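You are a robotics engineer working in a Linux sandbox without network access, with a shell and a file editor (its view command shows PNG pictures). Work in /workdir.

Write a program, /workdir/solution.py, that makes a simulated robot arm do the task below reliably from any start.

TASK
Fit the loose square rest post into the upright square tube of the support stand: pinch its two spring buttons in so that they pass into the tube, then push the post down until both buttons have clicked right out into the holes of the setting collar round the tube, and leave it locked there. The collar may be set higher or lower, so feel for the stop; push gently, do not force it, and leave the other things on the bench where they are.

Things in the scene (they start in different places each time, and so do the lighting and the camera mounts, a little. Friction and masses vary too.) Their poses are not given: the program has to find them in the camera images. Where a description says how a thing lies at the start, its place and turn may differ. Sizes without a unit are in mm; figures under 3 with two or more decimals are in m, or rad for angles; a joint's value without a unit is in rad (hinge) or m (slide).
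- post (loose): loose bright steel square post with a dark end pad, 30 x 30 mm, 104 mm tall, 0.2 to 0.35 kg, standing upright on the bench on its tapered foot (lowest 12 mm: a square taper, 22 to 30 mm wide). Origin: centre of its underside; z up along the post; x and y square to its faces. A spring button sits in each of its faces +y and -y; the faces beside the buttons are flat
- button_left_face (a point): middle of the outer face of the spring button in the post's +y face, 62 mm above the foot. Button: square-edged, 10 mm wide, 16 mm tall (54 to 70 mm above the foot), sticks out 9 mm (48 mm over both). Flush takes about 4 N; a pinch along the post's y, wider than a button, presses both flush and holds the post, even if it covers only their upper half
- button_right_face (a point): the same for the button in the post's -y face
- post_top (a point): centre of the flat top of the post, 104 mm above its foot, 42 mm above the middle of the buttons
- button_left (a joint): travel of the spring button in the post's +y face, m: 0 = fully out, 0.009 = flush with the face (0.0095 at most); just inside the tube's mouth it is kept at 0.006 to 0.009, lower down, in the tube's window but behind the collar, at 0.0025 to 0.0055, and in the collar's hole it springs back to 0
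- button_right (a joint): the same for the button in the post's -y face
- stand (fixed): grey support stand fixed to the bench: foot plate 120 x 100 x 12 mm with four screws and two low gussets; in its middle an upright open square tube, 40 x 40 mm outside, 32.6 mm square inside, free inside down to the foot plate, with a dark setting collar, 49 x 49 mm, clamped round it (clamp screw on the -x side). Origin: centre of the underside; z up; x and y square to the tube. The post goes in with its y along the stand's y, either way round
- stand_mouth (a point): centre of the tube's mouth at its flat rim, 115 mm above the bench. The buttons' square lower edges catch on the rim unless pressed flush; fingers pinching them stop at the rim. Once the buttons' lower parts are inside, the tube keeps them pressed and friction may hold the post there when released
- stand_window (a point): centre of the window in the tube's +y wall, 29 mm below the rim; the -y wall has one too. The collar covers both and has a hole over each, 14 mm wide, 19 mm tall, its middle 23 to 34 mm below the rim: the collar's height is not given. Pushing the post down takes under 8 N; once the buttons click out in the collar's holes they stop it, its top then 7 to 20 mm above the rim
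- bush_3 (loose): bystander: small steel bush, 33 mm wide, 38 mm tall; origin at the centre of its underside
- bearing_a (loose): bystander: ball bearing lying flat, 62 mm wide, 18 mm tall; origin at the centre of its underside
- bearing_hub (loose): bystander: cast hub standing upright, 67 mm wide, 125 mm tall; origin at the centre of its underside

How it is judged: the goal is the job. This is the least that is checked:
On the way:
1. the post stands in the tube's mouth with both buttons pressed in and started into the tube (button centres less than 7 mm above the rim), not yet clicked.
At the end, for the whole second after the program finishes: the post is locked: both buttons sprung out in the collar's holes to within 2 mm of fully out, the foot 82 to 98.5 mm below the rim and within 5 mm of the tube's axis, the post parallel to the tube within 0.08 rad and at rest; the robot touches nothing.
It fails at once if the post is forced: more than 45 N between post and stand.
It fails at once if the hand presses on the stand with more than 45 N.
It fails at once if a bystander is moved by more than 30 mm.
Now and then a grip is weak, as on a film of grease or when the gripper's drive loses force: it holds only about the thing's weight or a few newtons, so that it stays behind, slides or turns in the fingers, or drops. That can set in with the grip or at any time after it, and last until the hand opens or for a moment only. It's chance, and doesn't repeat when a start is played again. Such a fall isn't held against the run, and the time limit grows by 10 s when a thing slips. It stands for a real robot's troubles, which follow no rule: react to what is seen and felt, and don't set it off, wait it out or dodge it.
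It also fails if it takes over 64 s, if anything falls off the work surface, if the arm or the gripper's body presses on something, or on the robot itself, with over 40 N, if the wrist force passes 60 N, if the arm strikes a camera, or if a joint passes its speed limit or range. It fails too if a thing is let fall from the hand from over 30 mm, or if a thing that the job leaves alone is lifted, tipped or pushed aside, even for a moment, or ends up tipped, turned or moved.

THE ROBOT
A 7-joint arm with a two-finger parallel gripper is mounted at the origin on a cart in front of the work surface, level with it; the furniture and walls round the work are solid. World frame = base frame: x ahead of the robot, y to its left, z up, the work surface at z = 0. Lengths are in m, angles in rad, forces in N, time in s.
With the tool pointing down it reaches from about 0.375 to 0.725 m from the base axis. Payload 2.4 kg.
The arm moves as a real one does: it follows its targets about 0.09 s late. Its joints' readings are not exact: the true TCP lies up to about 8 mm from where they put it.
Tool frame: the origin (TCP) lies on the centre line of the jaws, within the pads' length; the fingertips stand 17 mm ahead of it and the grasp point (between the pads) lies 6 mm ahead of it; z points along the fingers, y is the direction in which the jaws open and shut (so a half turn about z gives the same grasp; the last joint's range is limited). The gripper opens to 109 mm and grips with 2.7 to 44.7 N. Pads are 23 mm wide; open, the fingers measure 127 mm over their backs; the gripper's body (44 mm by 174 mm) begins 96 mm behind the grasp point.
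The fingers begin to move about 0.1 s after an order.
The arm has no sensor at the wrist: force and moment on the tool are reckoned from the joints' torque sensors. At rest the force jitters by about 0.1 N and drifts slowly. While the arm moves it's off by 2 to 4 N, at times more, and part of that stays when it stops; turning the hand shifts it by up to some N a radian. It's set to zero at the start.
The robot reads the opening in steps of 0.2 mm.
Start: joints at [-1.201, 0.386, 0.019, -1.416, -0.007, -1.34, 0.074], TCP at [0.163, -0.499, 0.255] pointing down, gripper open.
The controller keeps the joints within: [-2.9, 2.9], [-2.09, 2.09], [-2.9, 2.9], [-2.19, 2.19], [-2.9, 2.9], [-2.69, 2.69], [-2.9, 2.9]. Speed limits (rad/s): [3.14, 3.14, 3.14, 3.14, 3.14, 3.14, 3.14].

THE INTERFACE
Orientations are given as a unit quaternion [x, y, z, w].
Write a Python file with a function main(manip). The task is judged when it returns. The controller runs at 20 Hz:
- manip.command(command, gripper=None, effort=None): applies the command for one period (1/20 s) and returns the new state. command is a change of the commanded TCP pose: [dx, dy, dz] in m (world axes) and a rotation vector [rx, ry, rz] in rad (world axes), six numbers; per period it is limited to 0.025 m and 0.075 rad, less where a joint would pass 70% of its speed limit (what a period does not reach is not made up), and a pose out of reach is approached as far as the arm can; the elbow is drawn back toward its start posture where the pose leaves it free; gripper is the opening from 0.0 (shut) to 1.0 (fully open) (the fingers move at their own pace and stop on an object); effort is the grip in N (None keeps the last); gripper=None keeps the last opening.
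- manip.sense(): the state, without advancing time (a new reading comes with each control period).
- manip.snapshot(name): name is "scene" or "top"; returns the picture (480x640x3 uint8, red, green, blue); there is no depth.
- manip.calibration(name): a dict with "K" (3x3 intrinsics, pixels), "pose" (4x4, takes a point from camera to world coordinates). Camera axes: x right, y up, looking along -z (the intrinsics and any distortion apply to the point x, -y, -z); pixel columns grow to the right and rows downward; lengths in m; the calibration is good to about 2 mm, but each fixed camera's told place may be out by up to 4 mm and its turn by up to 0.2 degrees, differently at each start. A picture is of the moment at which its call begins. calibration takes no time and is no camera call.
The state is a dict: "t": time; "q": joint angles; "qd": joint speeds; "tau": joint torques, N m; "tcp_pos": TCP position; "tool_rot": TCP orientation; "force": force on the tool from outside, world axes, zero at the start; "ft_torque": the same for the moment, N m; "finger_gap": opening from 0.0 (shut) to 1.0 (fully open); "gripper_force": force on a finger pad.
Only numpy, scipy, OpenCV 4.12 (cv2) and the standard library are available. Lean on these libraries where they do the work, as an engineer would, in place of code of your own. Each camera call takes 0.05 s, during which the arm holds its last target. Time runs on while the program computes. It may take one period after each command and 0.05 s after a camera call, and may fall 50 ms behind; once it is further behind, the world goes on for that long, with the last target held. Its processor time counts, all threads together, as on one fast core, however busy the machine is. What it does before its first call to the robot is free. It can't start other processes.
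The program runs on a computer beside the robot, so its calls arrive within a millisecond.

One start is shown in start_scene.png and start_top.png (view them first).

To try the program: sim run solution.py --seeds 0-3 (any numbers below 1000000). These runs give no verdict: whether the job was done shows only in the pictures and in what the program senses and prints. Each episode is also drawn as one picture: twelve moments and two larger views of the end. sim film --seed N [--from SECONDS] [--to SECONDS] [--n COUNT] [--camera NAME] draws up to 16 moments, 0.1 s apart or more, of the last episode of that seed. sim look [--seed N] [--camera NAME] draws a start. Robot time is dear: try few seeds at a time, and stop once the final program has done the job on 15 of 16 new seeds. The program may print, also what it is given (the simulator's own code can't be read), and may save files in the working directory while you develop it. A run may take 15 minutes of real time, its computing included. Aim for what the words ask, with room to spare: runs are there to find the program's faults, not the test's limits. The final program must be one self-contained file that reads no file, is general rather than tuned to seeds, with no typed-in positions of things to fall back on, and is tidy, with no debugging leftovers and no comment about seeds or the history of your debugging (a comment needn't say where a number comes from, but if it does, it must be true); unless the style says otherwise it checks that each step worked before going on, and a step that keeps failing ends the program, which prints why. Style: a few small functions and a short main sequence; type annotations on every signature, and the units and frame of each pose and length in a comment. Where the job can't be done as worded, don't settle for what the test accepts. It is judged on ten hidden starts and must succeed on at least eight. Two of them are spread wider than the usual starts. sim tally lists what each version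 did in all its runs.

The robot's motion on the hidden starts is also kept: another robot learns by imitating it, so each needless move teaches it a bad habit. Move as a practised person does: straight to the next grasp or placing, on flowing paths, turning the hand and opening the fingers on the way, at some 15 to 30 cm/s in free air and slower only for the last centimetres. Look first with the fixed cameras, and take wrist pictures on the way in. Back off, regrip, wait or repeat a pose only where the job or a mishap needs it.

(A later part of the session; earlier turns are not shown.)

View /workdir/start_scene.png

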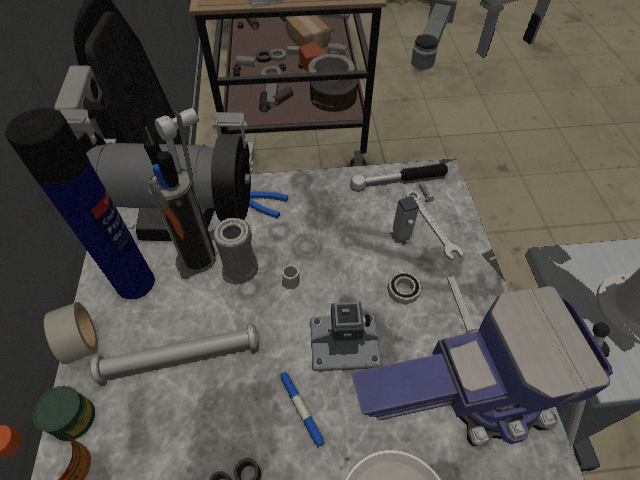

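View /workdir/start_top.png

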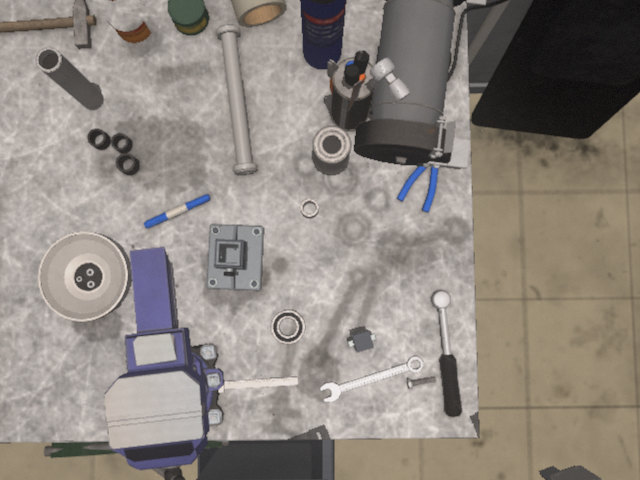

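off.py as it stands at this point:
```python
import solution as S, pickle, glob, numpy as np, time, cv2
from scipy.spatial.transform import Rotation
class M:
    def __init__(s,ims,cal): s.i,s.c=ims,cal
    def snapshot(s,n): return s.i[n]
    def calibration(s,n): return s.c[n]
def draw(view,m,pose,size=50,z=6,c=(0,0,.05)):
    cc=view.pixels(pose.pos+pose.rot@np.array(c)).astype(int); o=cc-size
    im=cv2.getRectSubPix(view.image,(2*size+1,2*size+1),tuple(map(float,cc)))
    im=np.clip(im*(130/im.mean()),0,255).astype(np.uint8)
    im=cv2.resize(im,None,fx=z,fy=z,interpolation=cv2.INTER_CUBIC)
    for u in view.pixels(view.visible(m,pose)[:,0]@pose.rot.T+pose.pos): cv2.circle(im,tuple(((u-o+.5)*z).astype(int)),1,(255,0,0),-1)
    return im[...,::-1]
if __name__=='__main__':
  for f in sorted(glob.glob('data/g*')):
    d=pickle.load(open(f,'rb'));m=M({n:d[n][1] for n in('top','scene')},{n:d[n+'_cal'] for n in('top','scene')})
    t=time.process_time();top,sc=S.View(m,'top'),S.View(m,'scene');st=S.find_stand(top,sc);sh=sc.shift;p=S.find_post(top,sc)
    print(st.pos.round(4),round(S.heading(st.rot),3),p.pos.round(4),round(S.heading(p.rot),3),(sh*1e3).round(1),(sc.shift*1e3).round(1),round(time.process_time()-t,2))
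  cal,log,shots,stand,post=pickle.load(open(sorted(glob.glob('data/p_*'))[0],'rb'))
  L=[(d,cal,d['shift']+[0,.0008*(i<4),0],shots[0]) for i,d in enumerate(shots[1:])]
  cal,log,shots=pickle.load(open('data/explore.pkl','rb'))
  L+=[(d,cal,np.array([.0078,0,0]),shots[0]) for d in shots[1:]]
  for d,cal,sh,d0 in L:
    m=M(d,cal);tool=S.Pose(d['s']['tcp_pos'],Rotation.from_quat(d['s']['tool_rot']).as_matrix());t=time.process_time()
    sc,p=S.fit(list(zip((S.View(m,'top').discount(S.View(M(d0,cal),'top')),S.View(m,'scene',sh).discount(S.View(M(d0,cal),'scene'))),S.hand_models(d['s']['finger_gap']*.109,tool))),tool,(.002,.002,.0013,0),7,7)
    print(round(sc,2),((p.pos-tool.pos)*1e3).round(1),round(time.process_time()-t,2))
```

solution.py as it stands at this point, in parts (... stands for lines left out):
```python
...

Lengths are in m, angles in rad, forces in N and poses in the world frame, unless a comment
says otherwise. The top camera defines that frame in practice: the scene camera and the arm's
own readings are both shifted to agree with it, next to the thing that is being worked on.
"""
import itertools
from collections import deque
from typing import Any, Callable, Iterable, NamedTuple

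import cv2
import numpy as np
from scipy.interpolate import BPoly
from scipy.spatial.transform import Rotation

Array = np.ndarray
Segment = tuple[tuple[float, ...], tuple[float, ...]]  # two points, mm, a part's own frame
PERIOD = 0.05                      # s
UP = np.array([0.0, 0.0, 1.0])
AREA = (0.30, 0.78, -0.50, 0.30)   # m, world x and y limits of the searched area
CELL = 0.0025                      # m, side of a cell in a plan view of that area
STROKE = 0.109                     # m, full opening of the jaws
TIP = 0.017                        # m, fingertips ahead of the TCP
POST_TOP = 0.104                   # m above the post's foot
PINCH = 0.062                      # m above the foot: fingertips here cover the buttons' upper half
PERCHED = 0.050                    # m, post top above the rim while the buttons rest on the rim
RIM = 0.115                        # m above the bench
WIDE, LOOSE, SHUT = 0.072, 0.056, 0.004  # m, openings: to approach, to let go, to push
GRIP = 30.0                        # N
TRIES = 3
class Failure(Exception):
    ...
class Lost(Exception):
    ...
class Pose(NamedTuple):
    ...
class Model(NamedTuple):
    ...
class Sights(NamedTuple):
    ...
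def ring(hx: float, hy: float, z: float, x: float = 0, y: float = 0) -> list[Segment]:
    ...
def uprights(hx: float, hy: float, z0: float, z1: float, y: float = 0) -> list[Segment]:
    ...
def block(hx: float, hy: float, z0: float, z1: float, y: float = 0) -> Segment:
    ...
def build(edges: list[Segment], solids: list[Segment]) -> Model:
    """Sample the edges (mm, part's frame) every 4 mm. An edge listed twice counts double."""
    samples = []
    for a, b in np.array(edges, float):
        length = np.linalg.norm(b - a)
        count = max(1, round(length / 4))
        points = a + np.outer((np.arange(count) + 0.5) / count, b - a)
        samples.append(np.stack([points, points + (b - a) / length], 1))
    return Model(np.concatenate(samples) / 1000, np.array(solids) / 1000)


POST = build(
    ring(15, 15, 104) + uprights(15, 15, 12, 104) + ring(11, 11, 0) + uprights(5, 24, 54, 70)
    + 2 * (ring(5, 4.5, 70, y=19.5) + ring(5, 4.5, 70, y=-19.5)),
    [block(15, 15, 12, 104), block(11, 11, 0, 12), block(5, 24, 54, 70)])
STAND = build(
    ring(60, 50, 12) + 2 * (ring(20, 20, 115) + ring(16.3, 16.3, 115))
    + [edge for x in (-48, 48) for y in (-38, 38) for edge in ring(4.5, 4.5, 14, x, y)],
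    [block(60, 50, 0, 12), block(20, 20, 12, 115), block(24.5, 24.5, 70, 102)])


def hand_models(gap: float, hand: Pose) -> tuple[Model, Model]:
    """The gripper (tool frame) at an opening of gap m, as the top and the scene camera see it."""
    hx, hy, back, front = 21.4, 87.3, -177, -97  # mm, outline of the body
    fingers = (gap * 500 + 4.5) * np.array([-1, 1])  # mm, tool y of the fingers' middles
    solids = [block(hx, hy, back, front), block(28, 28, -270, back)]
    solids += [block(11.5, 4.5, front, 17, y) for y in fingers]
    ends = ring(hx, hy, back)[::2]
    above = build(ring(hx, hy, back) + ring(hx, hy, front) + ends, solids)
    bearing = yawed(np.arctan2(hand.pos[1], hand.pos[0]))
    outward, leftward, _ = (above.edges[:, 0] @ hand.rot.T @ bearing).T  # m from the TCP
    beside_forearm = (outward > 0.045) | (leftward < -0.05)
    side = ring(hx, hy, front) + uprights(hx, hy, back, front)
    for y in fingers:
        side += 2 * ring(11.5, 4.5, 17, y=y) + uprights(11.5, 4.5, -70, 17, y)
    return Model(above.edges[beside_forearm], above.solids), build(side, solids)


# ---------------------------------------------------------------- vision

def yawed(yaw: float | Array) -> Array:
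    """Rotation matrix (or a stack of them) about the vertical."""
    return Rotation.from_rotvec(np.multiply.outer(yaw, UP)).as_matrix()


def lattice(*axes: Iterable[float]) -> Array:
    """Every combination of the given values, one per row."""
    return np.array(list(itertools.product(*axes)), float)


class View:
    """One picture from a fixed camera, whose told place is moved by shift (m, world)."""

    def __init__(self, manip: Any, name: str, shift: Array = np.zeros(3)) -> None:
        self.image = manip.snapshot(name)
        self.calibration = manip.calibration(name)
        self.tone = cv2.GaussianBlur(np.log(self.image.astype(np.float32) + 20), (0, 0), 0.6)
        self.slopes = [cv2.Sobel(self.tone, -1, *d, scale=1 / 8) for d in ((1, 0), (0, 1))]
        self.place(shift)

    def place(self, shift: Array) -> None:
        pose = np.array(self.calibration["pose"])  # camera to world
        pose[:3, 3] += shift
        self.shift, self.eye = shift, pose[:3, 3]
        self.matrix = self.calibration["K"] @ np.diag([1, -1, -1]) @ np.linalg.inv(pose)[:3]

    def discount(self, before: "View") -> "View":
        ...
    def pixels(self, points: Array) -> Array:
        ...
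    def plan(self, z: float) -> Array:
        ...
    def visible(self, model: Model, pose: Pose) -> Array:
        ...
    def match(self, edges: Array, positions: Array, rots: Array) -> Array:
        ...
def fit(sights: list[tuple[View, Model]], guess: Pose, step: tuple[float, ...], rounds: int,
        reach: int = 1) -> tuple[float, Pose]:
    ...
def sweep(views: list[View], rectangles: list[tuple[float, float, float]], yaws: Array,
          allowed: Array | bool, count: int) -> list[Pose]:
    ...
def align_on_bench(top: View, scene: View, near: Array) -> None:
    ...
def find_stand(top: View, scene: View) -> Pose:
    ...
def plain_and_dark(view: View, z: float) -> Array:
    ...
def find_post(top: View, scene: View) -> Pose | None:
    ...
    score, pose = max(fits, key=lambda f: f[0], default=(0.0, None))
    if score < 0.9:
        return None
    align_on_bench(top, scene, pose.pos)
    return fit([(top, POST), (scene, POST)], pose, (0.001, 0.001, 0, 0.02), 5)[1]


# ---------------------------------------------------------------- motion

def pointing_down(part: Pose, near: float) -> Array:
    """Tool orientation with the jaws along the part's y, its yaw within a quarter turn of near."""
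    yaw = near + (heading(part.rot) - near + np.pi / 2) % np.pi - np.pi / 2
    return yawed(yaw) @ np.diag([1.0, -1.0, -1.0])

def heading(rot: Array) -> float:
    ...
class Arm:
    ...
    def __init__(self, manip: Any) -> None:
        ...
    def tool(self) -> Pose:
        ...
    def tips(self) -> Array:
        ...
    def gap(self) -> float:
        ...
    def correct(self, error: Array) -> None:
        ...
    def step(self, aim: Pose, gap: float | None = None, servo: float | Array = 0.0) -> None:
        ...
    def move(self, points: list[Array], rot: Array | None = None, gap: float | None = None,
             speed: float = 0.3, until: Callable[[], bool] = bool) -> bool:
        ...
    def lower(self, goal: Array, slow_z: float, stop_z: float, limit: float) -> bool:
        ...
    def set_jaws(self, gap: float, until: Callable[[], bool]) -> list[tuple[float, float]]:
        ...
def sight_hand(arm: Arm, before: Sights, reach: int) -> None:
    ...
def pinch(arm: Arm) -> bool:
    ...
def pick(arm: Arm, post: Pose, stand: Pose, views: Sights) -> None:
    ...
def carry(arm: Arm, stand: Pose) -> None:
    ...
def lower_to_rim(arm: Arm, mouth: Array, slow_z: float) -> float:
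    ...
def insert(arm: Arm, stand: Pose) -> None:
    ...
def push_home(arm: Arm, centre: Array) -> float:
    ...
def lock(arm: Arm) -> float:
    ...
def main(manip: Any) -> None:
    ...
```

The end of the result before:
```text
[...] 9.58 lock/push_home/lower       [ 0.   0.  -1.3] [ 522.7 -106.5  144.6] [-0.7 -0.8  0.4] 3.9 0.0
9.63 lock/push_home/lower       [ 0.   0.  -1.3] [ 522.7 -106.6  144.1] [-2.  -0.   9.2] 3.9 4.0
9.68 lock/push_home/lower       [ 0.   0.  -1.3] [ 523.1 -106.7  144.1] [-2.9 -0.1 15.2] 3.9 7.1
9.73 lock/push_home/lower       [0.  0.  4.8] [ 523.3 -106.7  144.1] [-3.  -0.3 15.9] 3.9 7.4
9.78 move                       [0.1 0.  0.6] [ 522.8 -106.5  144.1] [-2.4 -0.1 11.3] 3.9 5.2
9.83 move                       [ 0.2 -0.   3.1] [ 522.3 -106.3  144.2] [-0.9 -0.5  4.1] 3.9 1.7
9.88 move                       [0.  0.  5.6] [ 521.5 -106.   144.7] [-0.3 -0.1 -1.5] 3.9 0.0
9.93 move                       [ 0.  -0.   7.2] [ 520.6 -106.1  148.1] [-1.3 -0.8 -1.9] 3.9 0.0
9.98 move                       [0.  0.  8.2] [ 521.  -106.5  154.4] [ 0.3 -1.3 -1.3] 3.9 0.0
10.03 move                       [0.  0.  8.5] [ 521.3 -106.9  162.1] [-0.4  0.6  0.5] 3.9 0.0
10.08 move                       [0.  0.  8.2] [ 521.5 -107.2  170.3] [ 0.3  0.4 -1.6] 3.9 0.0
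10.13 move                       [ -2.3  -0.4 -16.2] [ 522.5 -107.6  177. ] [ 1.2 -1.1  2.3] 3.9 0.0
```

```bash
cd /workdir; export OMP_NUM_THREADS=1; python3 - <<'E'
s=open('solution.py').read()
def rep(a,b):
    global s
    assert s.count(a)==1,a
    s=s.replace(a,b)
rep("21.4, 87.3, -177, -97","21.4, 87.3, -179, -99")
rep('''    + 2 * (ring(5, 4.5, 70, y=19.5) + ring(5, 4.5, 70, y=-19.5)),''','''    + [(a[0], b[0]) for a, b in zip(ring(11, 11, 0), ring(15, 15, 12))]
    + 2 * (ring(5, 4.5, 70, y=19.5) + ring(5, 4.5, 70, y=-19.5)),''')
rep("Callable, Iterable,","Callable, Iterable, Iterator,")
s=s[:s.index("# ---------------------------------------------------------------- motion")]+'''def find_fallen_post(now: Sights, first: Sights) -> Pose | None:
    """Pose of the post's origin, if it lies on the bench where the first pictures had nothing."""
    changed = cv2.blur(np.abs(now.top.plan(0.03) - first.top.plan(0.03)), (15, 15)) > 0.08
    guesses = sweep([now.top], [(0.048, 0.015, 0.032)], np.arange(24) * np.pi / 24, changed, 8)
    sights = [(view.discount(before), POST) for view, before in zip(now, first)]
    fits = []
    for guess, half, (roll, slope) in itertools.product(
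            guesses, (0.0, np.pi), ((0.0, 0.0), (np.pi / 2, 0.1))):  # on a flat face, on a button
        rot = guess.rot @ yawed(half) @ pitched(np.pi / 2 - slope) @ yawed(roll)
        middle = guess.pos + (0.015 + 0.044 * slope) * UP
        fits.append(fit(sights, Pose(middle - 0.056 * rot[:, 2], rot),
                        (0.002, 0.002, 0, 0.03), 5, reach=2))
    score, pose = max(fits, key=lambda f: f[0], default=(0.0, None))
    print("fallen", np.round(sorted(f[0] for f in fits)[::-1][:8], 2), pose)
    return pose if score > 0.75 else None


# ---------------------------------------------------------------- motion

def heading(axis: Array) -> float:
    """Direction of a world vector as seen from above, from world x."""
    return float(np.arctan2(axis[1], axis[0]))


def pointing_down(yaw: float, near: float) -> Array:
    """Tool orientation with its x at yaw or half a turn from it, whichever is closer to near."""
    return yawed(near + (yaw - near + np.pi / 2) % np.pi - np.pi / 2) @ np.diag([1.0, -1.0, -1.0])


class Arm:
    """Moves the point between the fingertips; all positions here are of that point (m, world)."""

    def __init__(self, manip: Any) -> None:
        self.manip = manip
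        self.state = manip.sense()
        self.offset = np.zeros(3)  # m, world: true TCP minus reported TCP
        self.aim = self.home = Pose(self.tips, self.tool.rot)
        self.forces = deque([self.state["force"]] * 8, 8)  # the latest readings

    @property
    def tool(self) -> Pose:
        """Pose of the TCP."""
        rot = Rotation.from_quat(self.state["tool_rot"]).as_matrix()
        return Pose(self.state["tcp_pos"] + self.offset, rot)

    @property
    def tips(self) -> Array:
        tool = self.tool
        return tool.pos + TIP * tool.rot[:, 2]

    @property
    def gap(self) -> float:
        """Opening of the jaws, m."""
        return self.state["finger_gap"] * STROKE

    def is_empty(self) -> bool:
        return self.gap < 0.025

    def is_gripping(self) -> bool:
        return self.state["gripper_force"] > 0.7 * GRIP

    def correct(self, error: Array) -> None:
        """Take note that the hand is really further on by error (m, world) than was thought."""
        self.offset = self.offset + error
        self.aim = Pose(self.aim.pos + error, self.aim.rot)

    def step(self, aim: Pose, gap: float | None = None) -> None:
        """Go toward aim, and the jaws toward gap (m), for one period."""
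        shift = aim.pos - self.aim.pos - TIP * (aim.rot - self.aim.rot)[:, 2]
        turn = Rotation.from_matrix(aim.rot @ self.aim.rot.T).as_rotvec()
        opening = None if gap is None else gap / STROKE
        self.state = self.manip.command(np.r_[shift, turn], opening, GRIP)
        self.aim = aim
        self.forces.append(self.state["force"])

    def path(self, points: list[Array], rot: Array | None, speed: float) -> Iterator[Pose]:
        """One pose per period along a Bezier curve from the present aim; peak speed in m/s."""
        start = self.aim
        curve = BPoly(np.array([start.pos, *points])[:, None], [0, 1])(np.linspace(0, 1, 60))
        arc = np.r_[0, np.cumsum(np.linalg.norm(np.diff(curve, axis=0), axis=1))]
        turn = Rotation.from_matrix((start.rot if rot is None else rot) @ start.rot.T).as_rotvec()
        duration = max(1.57 * arc[-1] / speed, 2.2 * np.sqrt(arc[-1]), 1.3 * np.linalg.norm(turn))
        count = max(2, int(np.ceil(duration / PERIOD)))
        for share in (1 - np.cos(np.pi * np.arange(1, count + 1) / count)) / 2:
            pos = np.array([np.interp(share * arc[-1], arc, axis) for axis in curve.T])
            yield Pose(pos, Rotation.from_rotvec(turn * share).as_matrix() @ start.rot)

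    def move(self, points: list[Array], rot: Array | None = None, gap: float | None = None,
             speed: float = 0.3, until: Callable[[], bool] = bool) -> bool:
        """Follow a path; False if until, or a sudden force against the motion, cut it short."""
        for aim in self.path(points, rot, speed):
            ahead = (aim.pos - self.aim.pos) / max(np.linalg.norm(aim.pos - self.aim.pos), 1e-9)
            self.step(aim, gap)
            if (self.forces[0] - self.forces[-1]) @ ahead > 15:
                self.step(Pose(self.tips - 0.003 * ahead, aim.rot))
                return False
            if until():
                return False
        return True

    def lower(self, goal: Array, slow_z: float, stop_z: float, limit: float) -> float | None:
        """Go down toward goal, giving way sideways, until a force of limit N is met; then ease off.

        Contact is possible from height slow_z on and expected at about stop_z. Returns the
        height of the stop, or None if there was none (all m, world).
        """
        speed, rest, centre = 0.0, self.state["force"], goal[:2].copy()
        while self.aim.pos[2] > goal[2]:
            xy, z = self.aim.pos[:2], self.aim.pos[2]
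            if self.tips[2] > slow_z:
                rest = rest + 0.5 * np.clip(self.state["force"] - rest, -2, 2)
            push = self.state["force"] - rest
            if push[2] > limit or np.linalg.norm(push) > 2 * limit:
                stop = self.tips[2]
                self.step(Pose(np.r_[xy, stop + 0.0015], self.aim.rot))
                self.step(self.aim)
                self.forces.extend([rest] * 8)
                return stop
            centre += 6e-5 * (push[:2] - np.clip(push[:2], -2.5, 2.5))
            speed = min(speed + 0.025, np.interp(z - slow_z, [0, 0.02], [0.05, 0.12]),
                        np.interp(z - stop_z, [0, 0.02], [0.025, 0.12]))
            self.step(Pose(np.r_[xy + 0.35 * (centre - xy), z - speed * PERIOD], self.aim.rot))
        return None

    def set_jaws(self, gap: float, until: Callable[[], bool]) -> list[tuple[float, float]]:
        """Stand still while the jaws move, 1 s at most; returns the openings and pad forces met."""
        met = []
        while not until() and len(met) < 20:
            self.step(self.aim, gap)
            met.append((self.gap, self.state["gripper_force"]))
        return met

    def let_go(self) -> None:
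        self.set_jaws(WIDE, lambda: self.gap > 0.052)


# ---------------------------------------------------------------- the job

def look(manip: Any, shift: Array) -> Sights:
    """A picture from each camera; shift (m, world) is the scene camera's, see View."""
    return Sights(View(manip, "top", np.zeros(3)), View(manip, "scene", shift))


def sight_hand(arm: Arm, before: Sights, reach: int) -> None:
    """Correct the arm's readings by where both cameras see the gripper, within reach * 2 mm."""
    arm.step(arm.aim)
    top = View(arm.manip, "top", before.top.shift).discount(before.top)
    arm.state = arm.manip.sense()
    scene = View(arm.manip, "scene", before.scene.shift).discount(before.scene)
    tool = arm.tool
    sights = list(zip((top, scene), hand_models(arm.gap, tool)))
    score, seen = fit(sights, tool, (0.002, 0.002, 0.0013, 0), 7, reach)
    print("hand", round(score, 2), ((arm.offset + seen.pos - tool.pos) * 1e3).round(1))
    if score > 0.7:
        arm.offset = arm.offset + seen.pos - tool.pos
    arm.state = arm.manip.sense()
    arm.aim = Pose(arm.tips, arm.aim.rot)  # takes up the arm's standing error


def pinch(arm: Arm) -> bool:
    """Close the jaws firmly on the post; True if the buttons' springs were felt on the way in."""
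    for _ in range(TRIES):
        met = arm.set_jaws(0.0, lambda: arm.is_gripping() or arm.is_empty())
        if arm.is_empty():
            raise Lost("the jaws closed on nothing")
        if arm.is_gripping() and arm.gap < 0.033:
            return any(0.033 < gap < 0.047 and force > 1.0 for gap, force in met)
        arm.let_go()
    raise Lost("the jaws get no firm hold")


def pick(arm: Arm, post: Pose, stand: Pose, views: Sights) -> None:
    """Pinch the standing post across the upper half of its buttons."""
    hover = post.pos + (POST_TOP + 0.028) * UP
    ends = arm.aim.rot, pointing_down(heading(stand.rot[:, 0]), 0.0)
    midway = float(np.mean([heading(rot[:, 0]) for rot in ends]))
    for quarter in (0.0, np.pi / 2):
        rot = pointing_down(heading(post.rot[:, 0]) + quarter, midway)
        if not arm.move([np.r_[hover[:2], max(hover[2], arm.aim.pos[2] - 0.06)], hover], rot, WIDE):
            raise Lost("the hand met something on its way to the post")
        sight_hand(arm, views, 7)
        if not arm.move([hover - 0.005 * UP, hover - 0.02 * UP, post.pos + PINCH * UP], speed=0.15):
            raise Lost("the fingers met something beside the post")
        if pinch(arm):
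            return
        arm.let_go()
        arm.move([hover])
    raise Lost("no buttons were felt")


def carry(arm: Arm, stand: Pose) -> None:
    """Lift the post straight off the bench and swing it over the tube, square to it."""
    hover = stand.pos + (RIM + PINCH + 0.032) * UP
    above = np.r_[arm.aim.pos[:2], hover[2]]
    points = [above - 0.04 * UP, above, hover + 0.01 * UP, hover]
    if not arm.move(points, pointing_down(heading(stand.rot[:, 0]), 0.0), until=arm.is_empty):
        raise Lost("the post slipped out" if arm.is_empty() else "the post met something")


def lower_to_rim(arm: Arm, mouth: Array) -> float:
    """Lower the held post until something stops it; returns the fingertips' height over the rim."""
    stop = arm.lower(mouth - 0.01 * UP, RIM + PINCH + 0.004, RIM + 0.004, 8.0)
    if stop is None:
        raise Lost("the fingers did not meet the rim")
    return stop - RIM


def insert(arm: Arm, stand: Pose) -> None:
    """Enter the post's foot into the tube and go on until the fingers stop at the rim."""
    for x, y in ((0, 0), (0, 1), (0, -1), (1, 0), (-1, 0), (1, 1), (1, -1), (-1, -1), (-1, 1)):
        height = lower_to_rim(arm, stand.pos + stand.rot @ [0.005 * x, 0.005 * y, RIM])
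        print("insert", round(height, 4), arm.gap)
        if abs(height) < 0.005:
            arm.correct(-height * UP)
        if height < PINCH - 0.016 or arm.is_empty():
            return
        arm.move([arm.aim.pos + 0.014 * UP])
    raise Lost("the post's foot does not go into the tube")


def push_home(arm: Arm, mouth: Array) -> float:
    """Let go, push on the post's top until it stops; returns the top's height over the rim (m)."""
    arm.set_jaws(LOOSE, lambda: arm.gap > 0.032 or arm.is_empty())
    for aim in arm.path([mouth + (PERCHED + 0.008) * UP], None, 0.3):
        arm.step(aim, SHUT if arm.tips[2] > RIM + 0.03 else LOOSE)
    arm.set_jaws(SHUT, lambda: arm.gap < 0.028)
    stop = arm.lower(mouth - 0.004 * UP, RIM + PERCHED + 0.002, RIM + 0.022, 11.0)
    if stop is None:
        raise Lost("no post was felt in the tube")
    return stop - RIM


def lock(arm: Arm) -> float:
    """Push the post to its stop, pinching again if its buttons sit on the rim; see push_home."""
    mouth = np.r_[arm.aim.pos[:2], RIM]
    for _ in range(TRIES + 1):
        height = push_home(arm, mouth)
        print("push", round(height, 4))
        if height < 0.004:
            raise Failure("the post went past the collar's holes")
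        if height < 0.023:
            return height
        if abs(height - PERCHED) < 0.01:
            arm.correct((PERCHED - height) * UP)
            arm.move([arm.aim.pos + 0.004 * UP])
            arm.let_go()
            arm.move([mouth + (PERCHED - POST_TOP + PINCH) * UP], speed=0.15)
            pinch(arm)
            lower_to_rim(arm, mouth)
    raise Failure("the post keeps stopping short of the collar's holes")


# ---------------------------------------------------------------- after a mishap

def put_down(arm: Arm, spot: Array, rot: Array) -> None:
    """Stand the held post on a free spot of the bench (m, world), the tool turned to rot."""
    hover = spot + (PINCH + 0.05) * UP
    z = max(arm.aim.pos[2] + 0.04, hover[2])
    arm.move([np.r_[arm.aim.pos[:2], z], np.r_[spot[:2], z], hover], rot, until=arm.is_empty)
    if not arm.is_empty() and arm.lower(spot + 0.02 * UP, PINCH + 0.045, PINCH, 6.0) is None:
        raise Failure("the post does not come down on the bench")


def stand_up(arm: Arm, post: Pose, spot: Array) -> None:
    """Grip the fallen post with the hand leaning to its top, and turn it upright onto spot."""
    grip = post.pos + PINCH * post.rot[:, 2]
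    if not 0.375 < np.hypot(*grip[:2]) < 0.7:
        raise Failure("the post has fallen out of reach")
    along = heading(post.rot[:, 2])
    lean = yawed(along) @ pitched(np.pi / 6) @ yawed(-along)
    rot = lean @ pointing_down(along, heading(grip))
    hover = grip - 0.07 * rot[:, 2]
    high = np.r_[hover[:2], arm.aim.pos[2]]
    if not (arm.move([high, high, hover], rot, WIDE) and arm.move([grip], speed=0.1)):
        raise Lost("the hand met something on its way to the fallen post")
    pinch(arm)
    swing = yawed(heading(spot) + np.pi / 2 - along)  # the hand ends up on the spot's right
    above = [np.r_[xy, 0.2] for xy in (grip[:2], grip[:2], spot[:2])]
    if not arm.move(above, swing @ rot, until=arm.is_empty):
        raise Lost("the fallen post was not brought along")
    elevation = np.arcsin(post.rot[2, 2])
    put_down(arm, spot, swing @ yawed(along) @ pitched(elevation - np.pi / 2) @ yawed(-along) @ rot)


def withdraw(arm: Arm) -> None:
    """Open the hand and take it out of the cameras' way, to where it started."""
    if not arm.is_empty():
        arm.let_go()
    out = arm.aim.pos - 0.07 * arm.aim.rot[:, 2]
    arm.move([out], gap=WIDE)
    if not arm.move([np.r_[out[:2], arm.home.pos[2]], arm.home.pos], arm.home.rot):
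        raise Failure("the hand's way back is blocked")


def fit_post(arm: Arm) -> float:
    """The whole job, begun anew if the post is lost; returns its top's height over the rim (m)."""
    views = first = look(arm.manip, np.zeros(3))
    stand = find_stand(*views)
    stand_shift = views.scene.shift
    post = find_post(*views)
    if post is None:
        raise Failure("the post is not to be seen")
    spot, fallen = post.pos, None
    for _ in range(TRIES + 2):
        try:
            if post is not None:
                pick(arm, post, stand, views)
                carry(arm, stand)
                views.scene.place(stand_shift)
                sight_hand(arm, views, 1)
                insert(arm, stand)
                return lock(arm)
            if fallen is not None:
                stand_up(arm, fallen, spot)
            else:
                over = stand.pos + (RIM + POST_TOP + 0.02) * UP
                arm.move([over], pointing_down(heading(stand.rot[:, 0]), 0.0), SHUT)
                return lock(arm)
        except Lost as why:
            print(f"Starting again: {why}.")
            if not arm.is_empty() and arm.gap < 0.05:
                put_down(arm, spot, arm.aim.rot)
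        withdraw(arm)
        views = look(arm.manip, stand_shift)
        post = find_post(*views)
        fallen = None if post else find_fallen_post(views, first)
    raise Failure("the post was lost too often")


def main(manip: Any) -> None:
    cv2.setNumThreads(1)
    arm = Arm(manip)
    try:
        height = fit_post(arm)
        arm.move([arm.aim.pos + 0.06 * UP])
        print(f"Locked: the post stopped with its top {height * 1000:.0f} mm above the rim.")
    except Failure as why:
        print(f"Giving up: {why}.")
'''
rep('''def lattice(''','''def pitched(angle: float) -> Array:
    """Rotation matrix about y; a positive angle leans z toward x."""
    return Rotation.from_euler("y", angle).as_matrix()


def lattice(''')
rep("shift: Array = np.zeros(3))","shift: Array)")
open('solution.py','w').write(s)
s=open('off.py').read()
s=s.replace("'top')","'top',np.zeros(3))").replace("'scene'),","'scene',np.zeros(3)),").replace("S.View(m,'scene');","S.View(m,'scene',np.zeros(3));").replace("cal),'scene')","cal),'scene',np.zeros(3))").replace("heading(st.rot)","heading(st.rot[:,0])").replace("heading(p.rot)","heading(p.rot[:,0])").replace("'scene',np.zeros(3)),{","'scene')},{")
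open('off.py','w').write(s)
E
python3 off.py; cat solution.py wrap.txt > dev.py; sim run dev.py --seeds 3-8
```

```text
[0.566  0.0204 0.    ] 0.456 [ 0.5162 -0.2585  0.    ] 2.963 [-5.7  2.7  0. ] [-5.7  1.6  0. ] 0.62
[ 0.6073 -0.0082  0.    ] 2.651 [ 0.4847 -0.2669  0.    ] 0.246 [7.8 1.1 0. ] [7.8 0.  0. ] 0.58
[ 0.5285 -0.1087  0.    ] 2.749 [ 0.492  -0.2702  0.    ] 2.259 [ 3.3 -6.3  0. ] [ 2.8 -6.9  0. ] 0.57
[ 0.56   -0.0724  0.    ] 0.076 [ 0.4334 -0.21    0.    ] 2.483 [-1.9 -3.9  0. ] [-1.9 -3.1  0. ] 0.62
[ 0.5426 -0.01    0.    ] 2.711 [ 0.4923 -0.1666  0.    ] 2.816 [-3.   1.1  0. ] [-3.   4.2  0. ] 0.45
[ 0.5338 -0.0696  0.    ] 2.924 [ 0.4579 -0.28    0.    ] 2.634 [-3.9  1.9  0. ] [-4.7  2.7  0. ] 0.48
[0.431  0.0139 0.    ] 3.084 [ 0.5078 -0.2272  0.    ] 0.614 [-2.3 -1.4  0. ] [-2.  -1.1  0. ] 0.48
[ 0.5988 -0.0459  0.    ] 2.884 [ 0.5179 -0.2181  0.    ] 0.625 [ 3.7 -2.   0. ] [ 4.  -2.3  0. ] 0.51
[ 0.4507 -0.0123  0.    ] 0.295 [ 0.499  -0.3033  0.    ] 2.969 [-4.1 -0.2  0. ] [-4.6 -0.2  0. ] 0.45
[ 0.5114 -0.0637  0.    ] 0.274 [ 0.5639 -0.2046  0.    ] 0.898 [ 7.8 -1.5  0. ] [ 7.2 -1.8  0. ] 0.53
[ 0.5406 -0.0279  0.    ] 2.784 [ 0.4469 -0.2945  0.    ] 0.249 [ 1.3 -0.7  0. ] [ 1.3 -0.1  0. ] 0.61
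[ 0.438  -0.0532  0.    ] 2.671 [ 0.5372 -0.2866  0.    ] 2.299 [-2.5 -0.5  0. ] [-2.5  0.6  0. ] 0.56
1.34 [-2.1  1.5  4.8] 0.3
1.1 [-1.4  1.8  8.2] 0.21
1.39 [-1.   3.2  5.8] 0.19
1.42 [-1.8  1.6  4.1] 0.2
1.42 [-1.   1.4  2.9] 0.26
1.47 [-0.8  1.7  4. ] 0.27
1.47 [-0.8  1.3  3. ] 0.27
1.43 [-1.5  1.6  2.2] 0.26
1.46 [ 2.7 -1.9  5.2] 0.25
1.17 [ 4.4 -2.5  6.4] 0.27
1.38 [ 3.5 -2.2  5. ] 0.28
1.21 [ 3.2 -1.5  7.6] 0.28
1.36 [ 4.  -1.  -6.8] 0.25
seed 3: ran (11.7 s, 0.15 s of it while the program computed)
  peaks (forces smoothed over 0.04 s; joint_speed as a share of its limit): {'wrist_N': 13.34, 'joint_speed': 0.22}
  printed:
    hand 1.27 [ 1.4 -4.8  5.8]
    hand 1.51 [ 1.4 -4.6  6.6]
    insert 0.0029 0.02983537190082644
    push 0.0097
    Locked: the post stopped with its top 10 mm above the rim.
    data/r_1799223148.64.pkl
seed 4: ran (12.02 s, 0.38 s of it while the program computed)
  peaks (forces smoothed over 0.04 s; joint_speed as a share of its limit): {'wrist_N': 14.5, 'joint_speed': 0.2}
  printed:
    hand 1.03 [-2.6  0.5  4.9]
    hand 1.63 [-2.6 -1.   7.1]
    insert 0.0033 0.0302497520661157
    push 0.0136
    Locked: the post stopped with its top 14 mm above the rim.
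    data/r_1799223148.62.pkl
seed 5: ran (11.92 s, 0.52 s of it while the program computed)
  peaks (forces smoothed over 0.04 s; joint_speed as a share of its limit): {'wrist_N': 12.34, 'joint_speed': 0.18}
  printed:
    hand 1.04 [ 0.2 -0.3  6.4]
    hand 1.13 [ 0.  -0.5  5.1]
    insert 0.0014 0.02983537190082644
    push 0.0156
    Locked: the post stopped with its top 16 mm above the rim.
    data/r_1799223150.95.pkl
seed 6: ran (12.08 s, 0.23 s of it while the program computed)
  peaks (forces smoothed over 0.04 s; joint_speed as a share of its limit): {'wrist_N': 13.37, 'joint_speed': 0.35}
  printed:
    hand 1.36 [ 2.  -3.2  6. ]
    hand 1.51 [ 2.1 -3.5  4. ]
    insert 0.0008 0.030042561983471074
    push 0.0167
    Locked: the post stopped with its top 17 mm above the rim.
    data/r_1799223152.89.pkl
seed 7: ran (11.9 s, 0.1 s of it while the program computed)
  peaks (forces smoothed over 0.04 s; joint_speed as a share of its limit): {'wrist_N': 12.61, 'joint_speed': 0.42}
  printed:
    hand 1.35 [ 2.1 -3.2  1.5]
    hand 1.49 [ 2.5 -2.5  3.6]
    insert -0.0004 0.02983537190082644
    push 0.013
    Locked: the post stopped with its top 13 mm above the rim.
    data/r_1799223185.72.pkl
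seed 8: ran (12.22 s, 0.23 s of it while the program computed)
  peaks (forces smoothed over 0.04 s; joint_speed as a share of its limit): {'wrist_N': 12.23, 'joint_speed': 0.15}
  printed:
    hand 1.38 [-1.2 -3.3  6.4]
    hand 1.62 [ 0.7 -2.4  2.9]
    insert -0.0003 0.030042561983471074
    push 0.0105
    Locked: the post stopped with its top 10 mm above the rim.
    data/r_1799223187.10.pkl
seed 3 drawn, picture: /workdir/pics/film_23_3.png
seed 4 drawn, picture: /workdir/pics/film_23_4.png
seed 5 drawn, picture: /workdir/pics/film_23_5.png
seed 6 drawn, picture: /workdir/pics/film_23_6.png
seed 7 drawn, picture: /workdir/pics/film_23_7.png
seed 8 drawn, picture: /workdir/pics/film_23_8.png
6 run
```

View /workdir/pics/film_23_7.png

```bash
cd /workdir; export OMP_NUM_THREADS=1; cat > t10.py <<'E'
from off import *
import re,sys
D=[]
for f in sorted(glob.glob('data/r_*')):
    r=pickle.load(open(f,'rb'));sh=r['shots'];cal=r['cal']
    mk=lambda k:M({n:im for n,st,im in sh[k:k+2]},cal)
    v=S.look(mk(0),np.zeros(3));st=S.find_stand(*v);s0=v.scene.shift;p=S.find_post(*v)
    z=[s['tcp_pos'][2] for t,c,s in r['log'] if 'insert' in t]
    if not z: continue
    for k,shift in((2,v.scene.shift),(4,s0)):
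        w=S.look(mk(k),shift);s=sh[k+1][1]
        D.append((k,[a.discount(b) for a,b in zip(w,v)],S.Pose(s['tcp_pos'],Rotation.from_quat(s['tool_rot']).as_matrix()),s['finger_gap']*.109,.132-min(z)))
src=open('solution.py').read();a=src.index('def hand_models');b=src.index('# ---------------------------------------------------------------- vision')
for name,reps in [('base',[]),('front101',[('-179, -99','-179, -101')]),('front97',[('-179, -99','-179, -97')]),('tip16',[('4.5, 17, y=y','4.5, 15.5, y=y')]),('hy88',[('87.3','88.3')]),('hx21',[('21.4','21.0')]),
   ('crease',[('side = ring(hx, hy, front)','side = ring(hx,hy,back)+ring(hx, hy, front)')]),('crease177',[('-179','-177'),('side = ring(hx, hy, front)','side = ring(hx,hy,back)+ring(hx, hy, front)')]),('front x2',[('side = ring(hx, hy, front)','side = 2*ring(hx, hy, front)')])]:
    t=src[a:b]
    for x,y in reps: assert x in t; t=t.replace(x,y)
    g=dict(S.__dict__);exec(t,g);E=[];Sc=[]
    for k,w,tool,gap,tr in D:
        sc,p=S.fit(list(zip(w,g['hand_models'](gap,tool))),tool,(.002,.002,.0013,0),7,7);E.append((p.pos[2]-tool.pos[2]-tr)*1e3);Sc.append(sc)
    E=np.array(E);print(name,round(np.mean(Sc),3),E[::2].round(1),E[::2].mean().round(1),E[::2].std().round(1),E[1::2].round(1))
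print([round(d[4]*1e3,1) for d in D[::2]])
E
python3 t10.py
```

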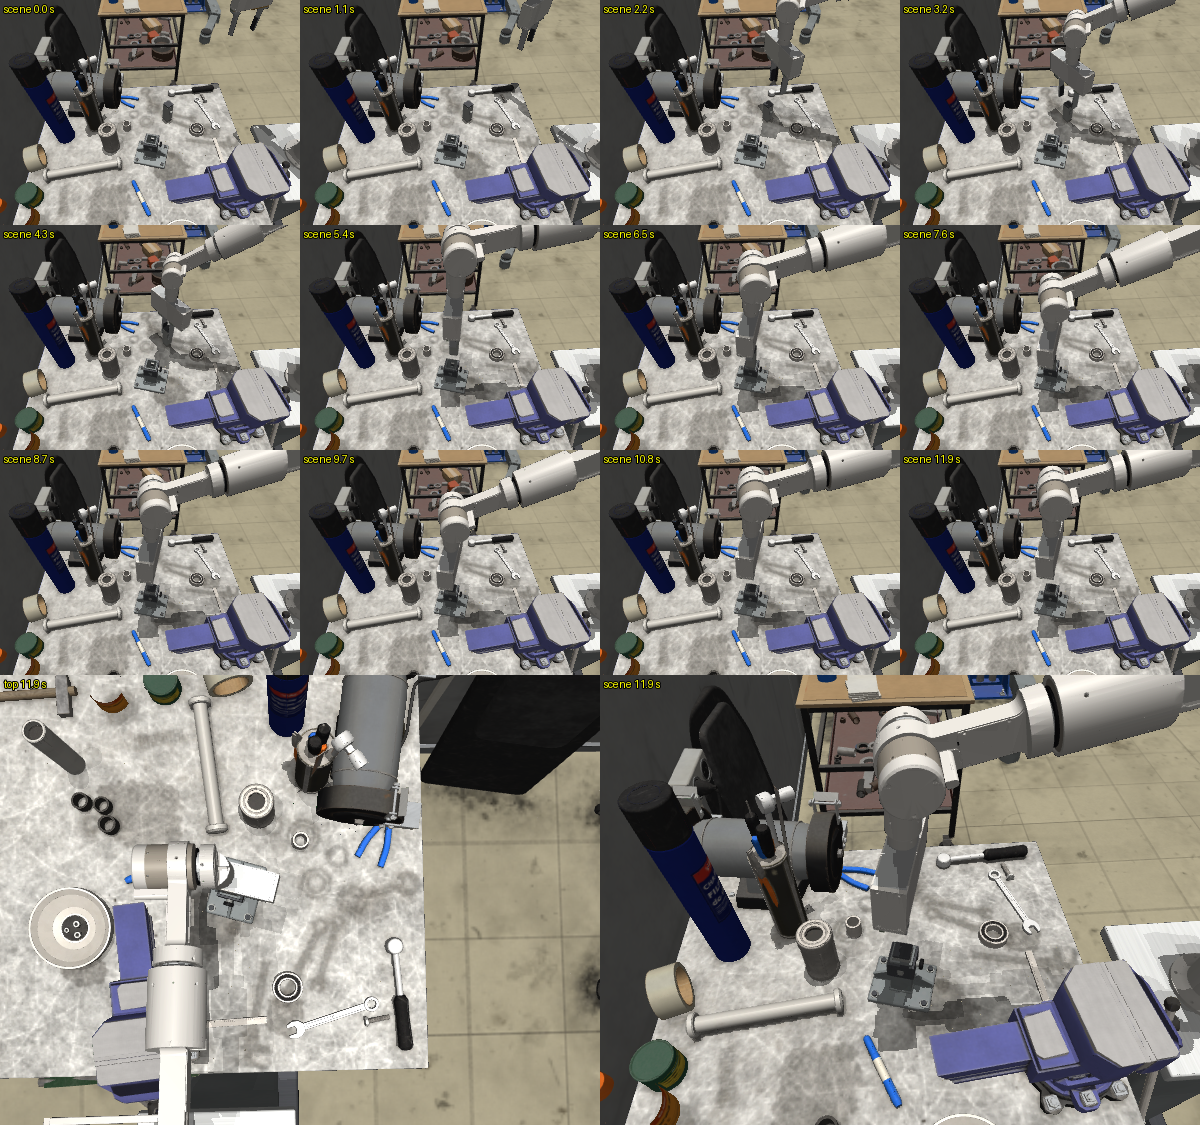

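```text
base 1.328 [ 2.1  1.4  2.3  1.1  2.1  2.8  2.8 -2.5  3.2] 1.7 1.6 [-1.5 -0.4 -0.2  3.1  3.4  1.1  0.7  1.1 -0.8]
front101 1.321 [-4.   0.9  0.4 -1.1  1.6  2.4  0.5 -5.5  1.4] -0.4 2.5 [-1.5 -1.1 -2.   3.   1.6  0.  -0.6  0.1 -2.2]
front97 1.328 [2.4 3.9 1.9 3.  4.5 4.6 4.2 0.1 2.1] 3.0 1.4 [0.1 2.6 2.  4.8 4.3 3.4 2.4 2.9 1.3]
tip16 1.332 [ 1.5  1.6  1.9 -0.9  2.6  2.4  2.1 -2.8  0.8] 1.0 1.7 [-1.5  1.3 -0.5  3.   2.3  1.   0.8  1.5 -1. ]
hy88 1.304 [  4.3   3.4   0.4   4.2   2.    3.5   3.4 -15.3   2.8] 1.0 5.9 [0.2 2.  3.2 4.8 3.5 3.6 2.9 2.4 0.1]
hx21 1.313 [ 2.6  1.1  2.   3.  -2.2  1.8  2.5 -0.1  1.7] 1.4 1.5 [-1.7  1.4 -0.1  3.3  1.5  1.   0.6  1.5 -2.2]
crease 1.35 [ 1.8  2.7  0.2  2.   2.   2.6  3.1 -1.   0.2] 1.5 1.3 [0.3 1.4 1.4 4.9 3.5 2.1 2.4 1.6 0.1]
crease177 1.337 [2.9 4.7 2.1 4.5 2.  3.3 5.  0.9 2.4] 3.1 1.3 [1.9 3.8 3.  6.5 3.8 3.7 5.  2.7 0.9]
front x2 1.342 [ 2.6  1.6 -0.8  2.9 -2.1  2.6  2.3 -2.6  0.2] 0.7 2.0 [-1.5  1.4 -0.2  4.8  2.7  1.6  1.   1.5 -0.9]
[np.float64(3.8), np.float64(4.1), np.float64(3.7), np.float64(3.8), np.float64(3.8), np.float64(3.7), np.float64(3.2), np.float64(4.0), np.float64(3.2)]
```

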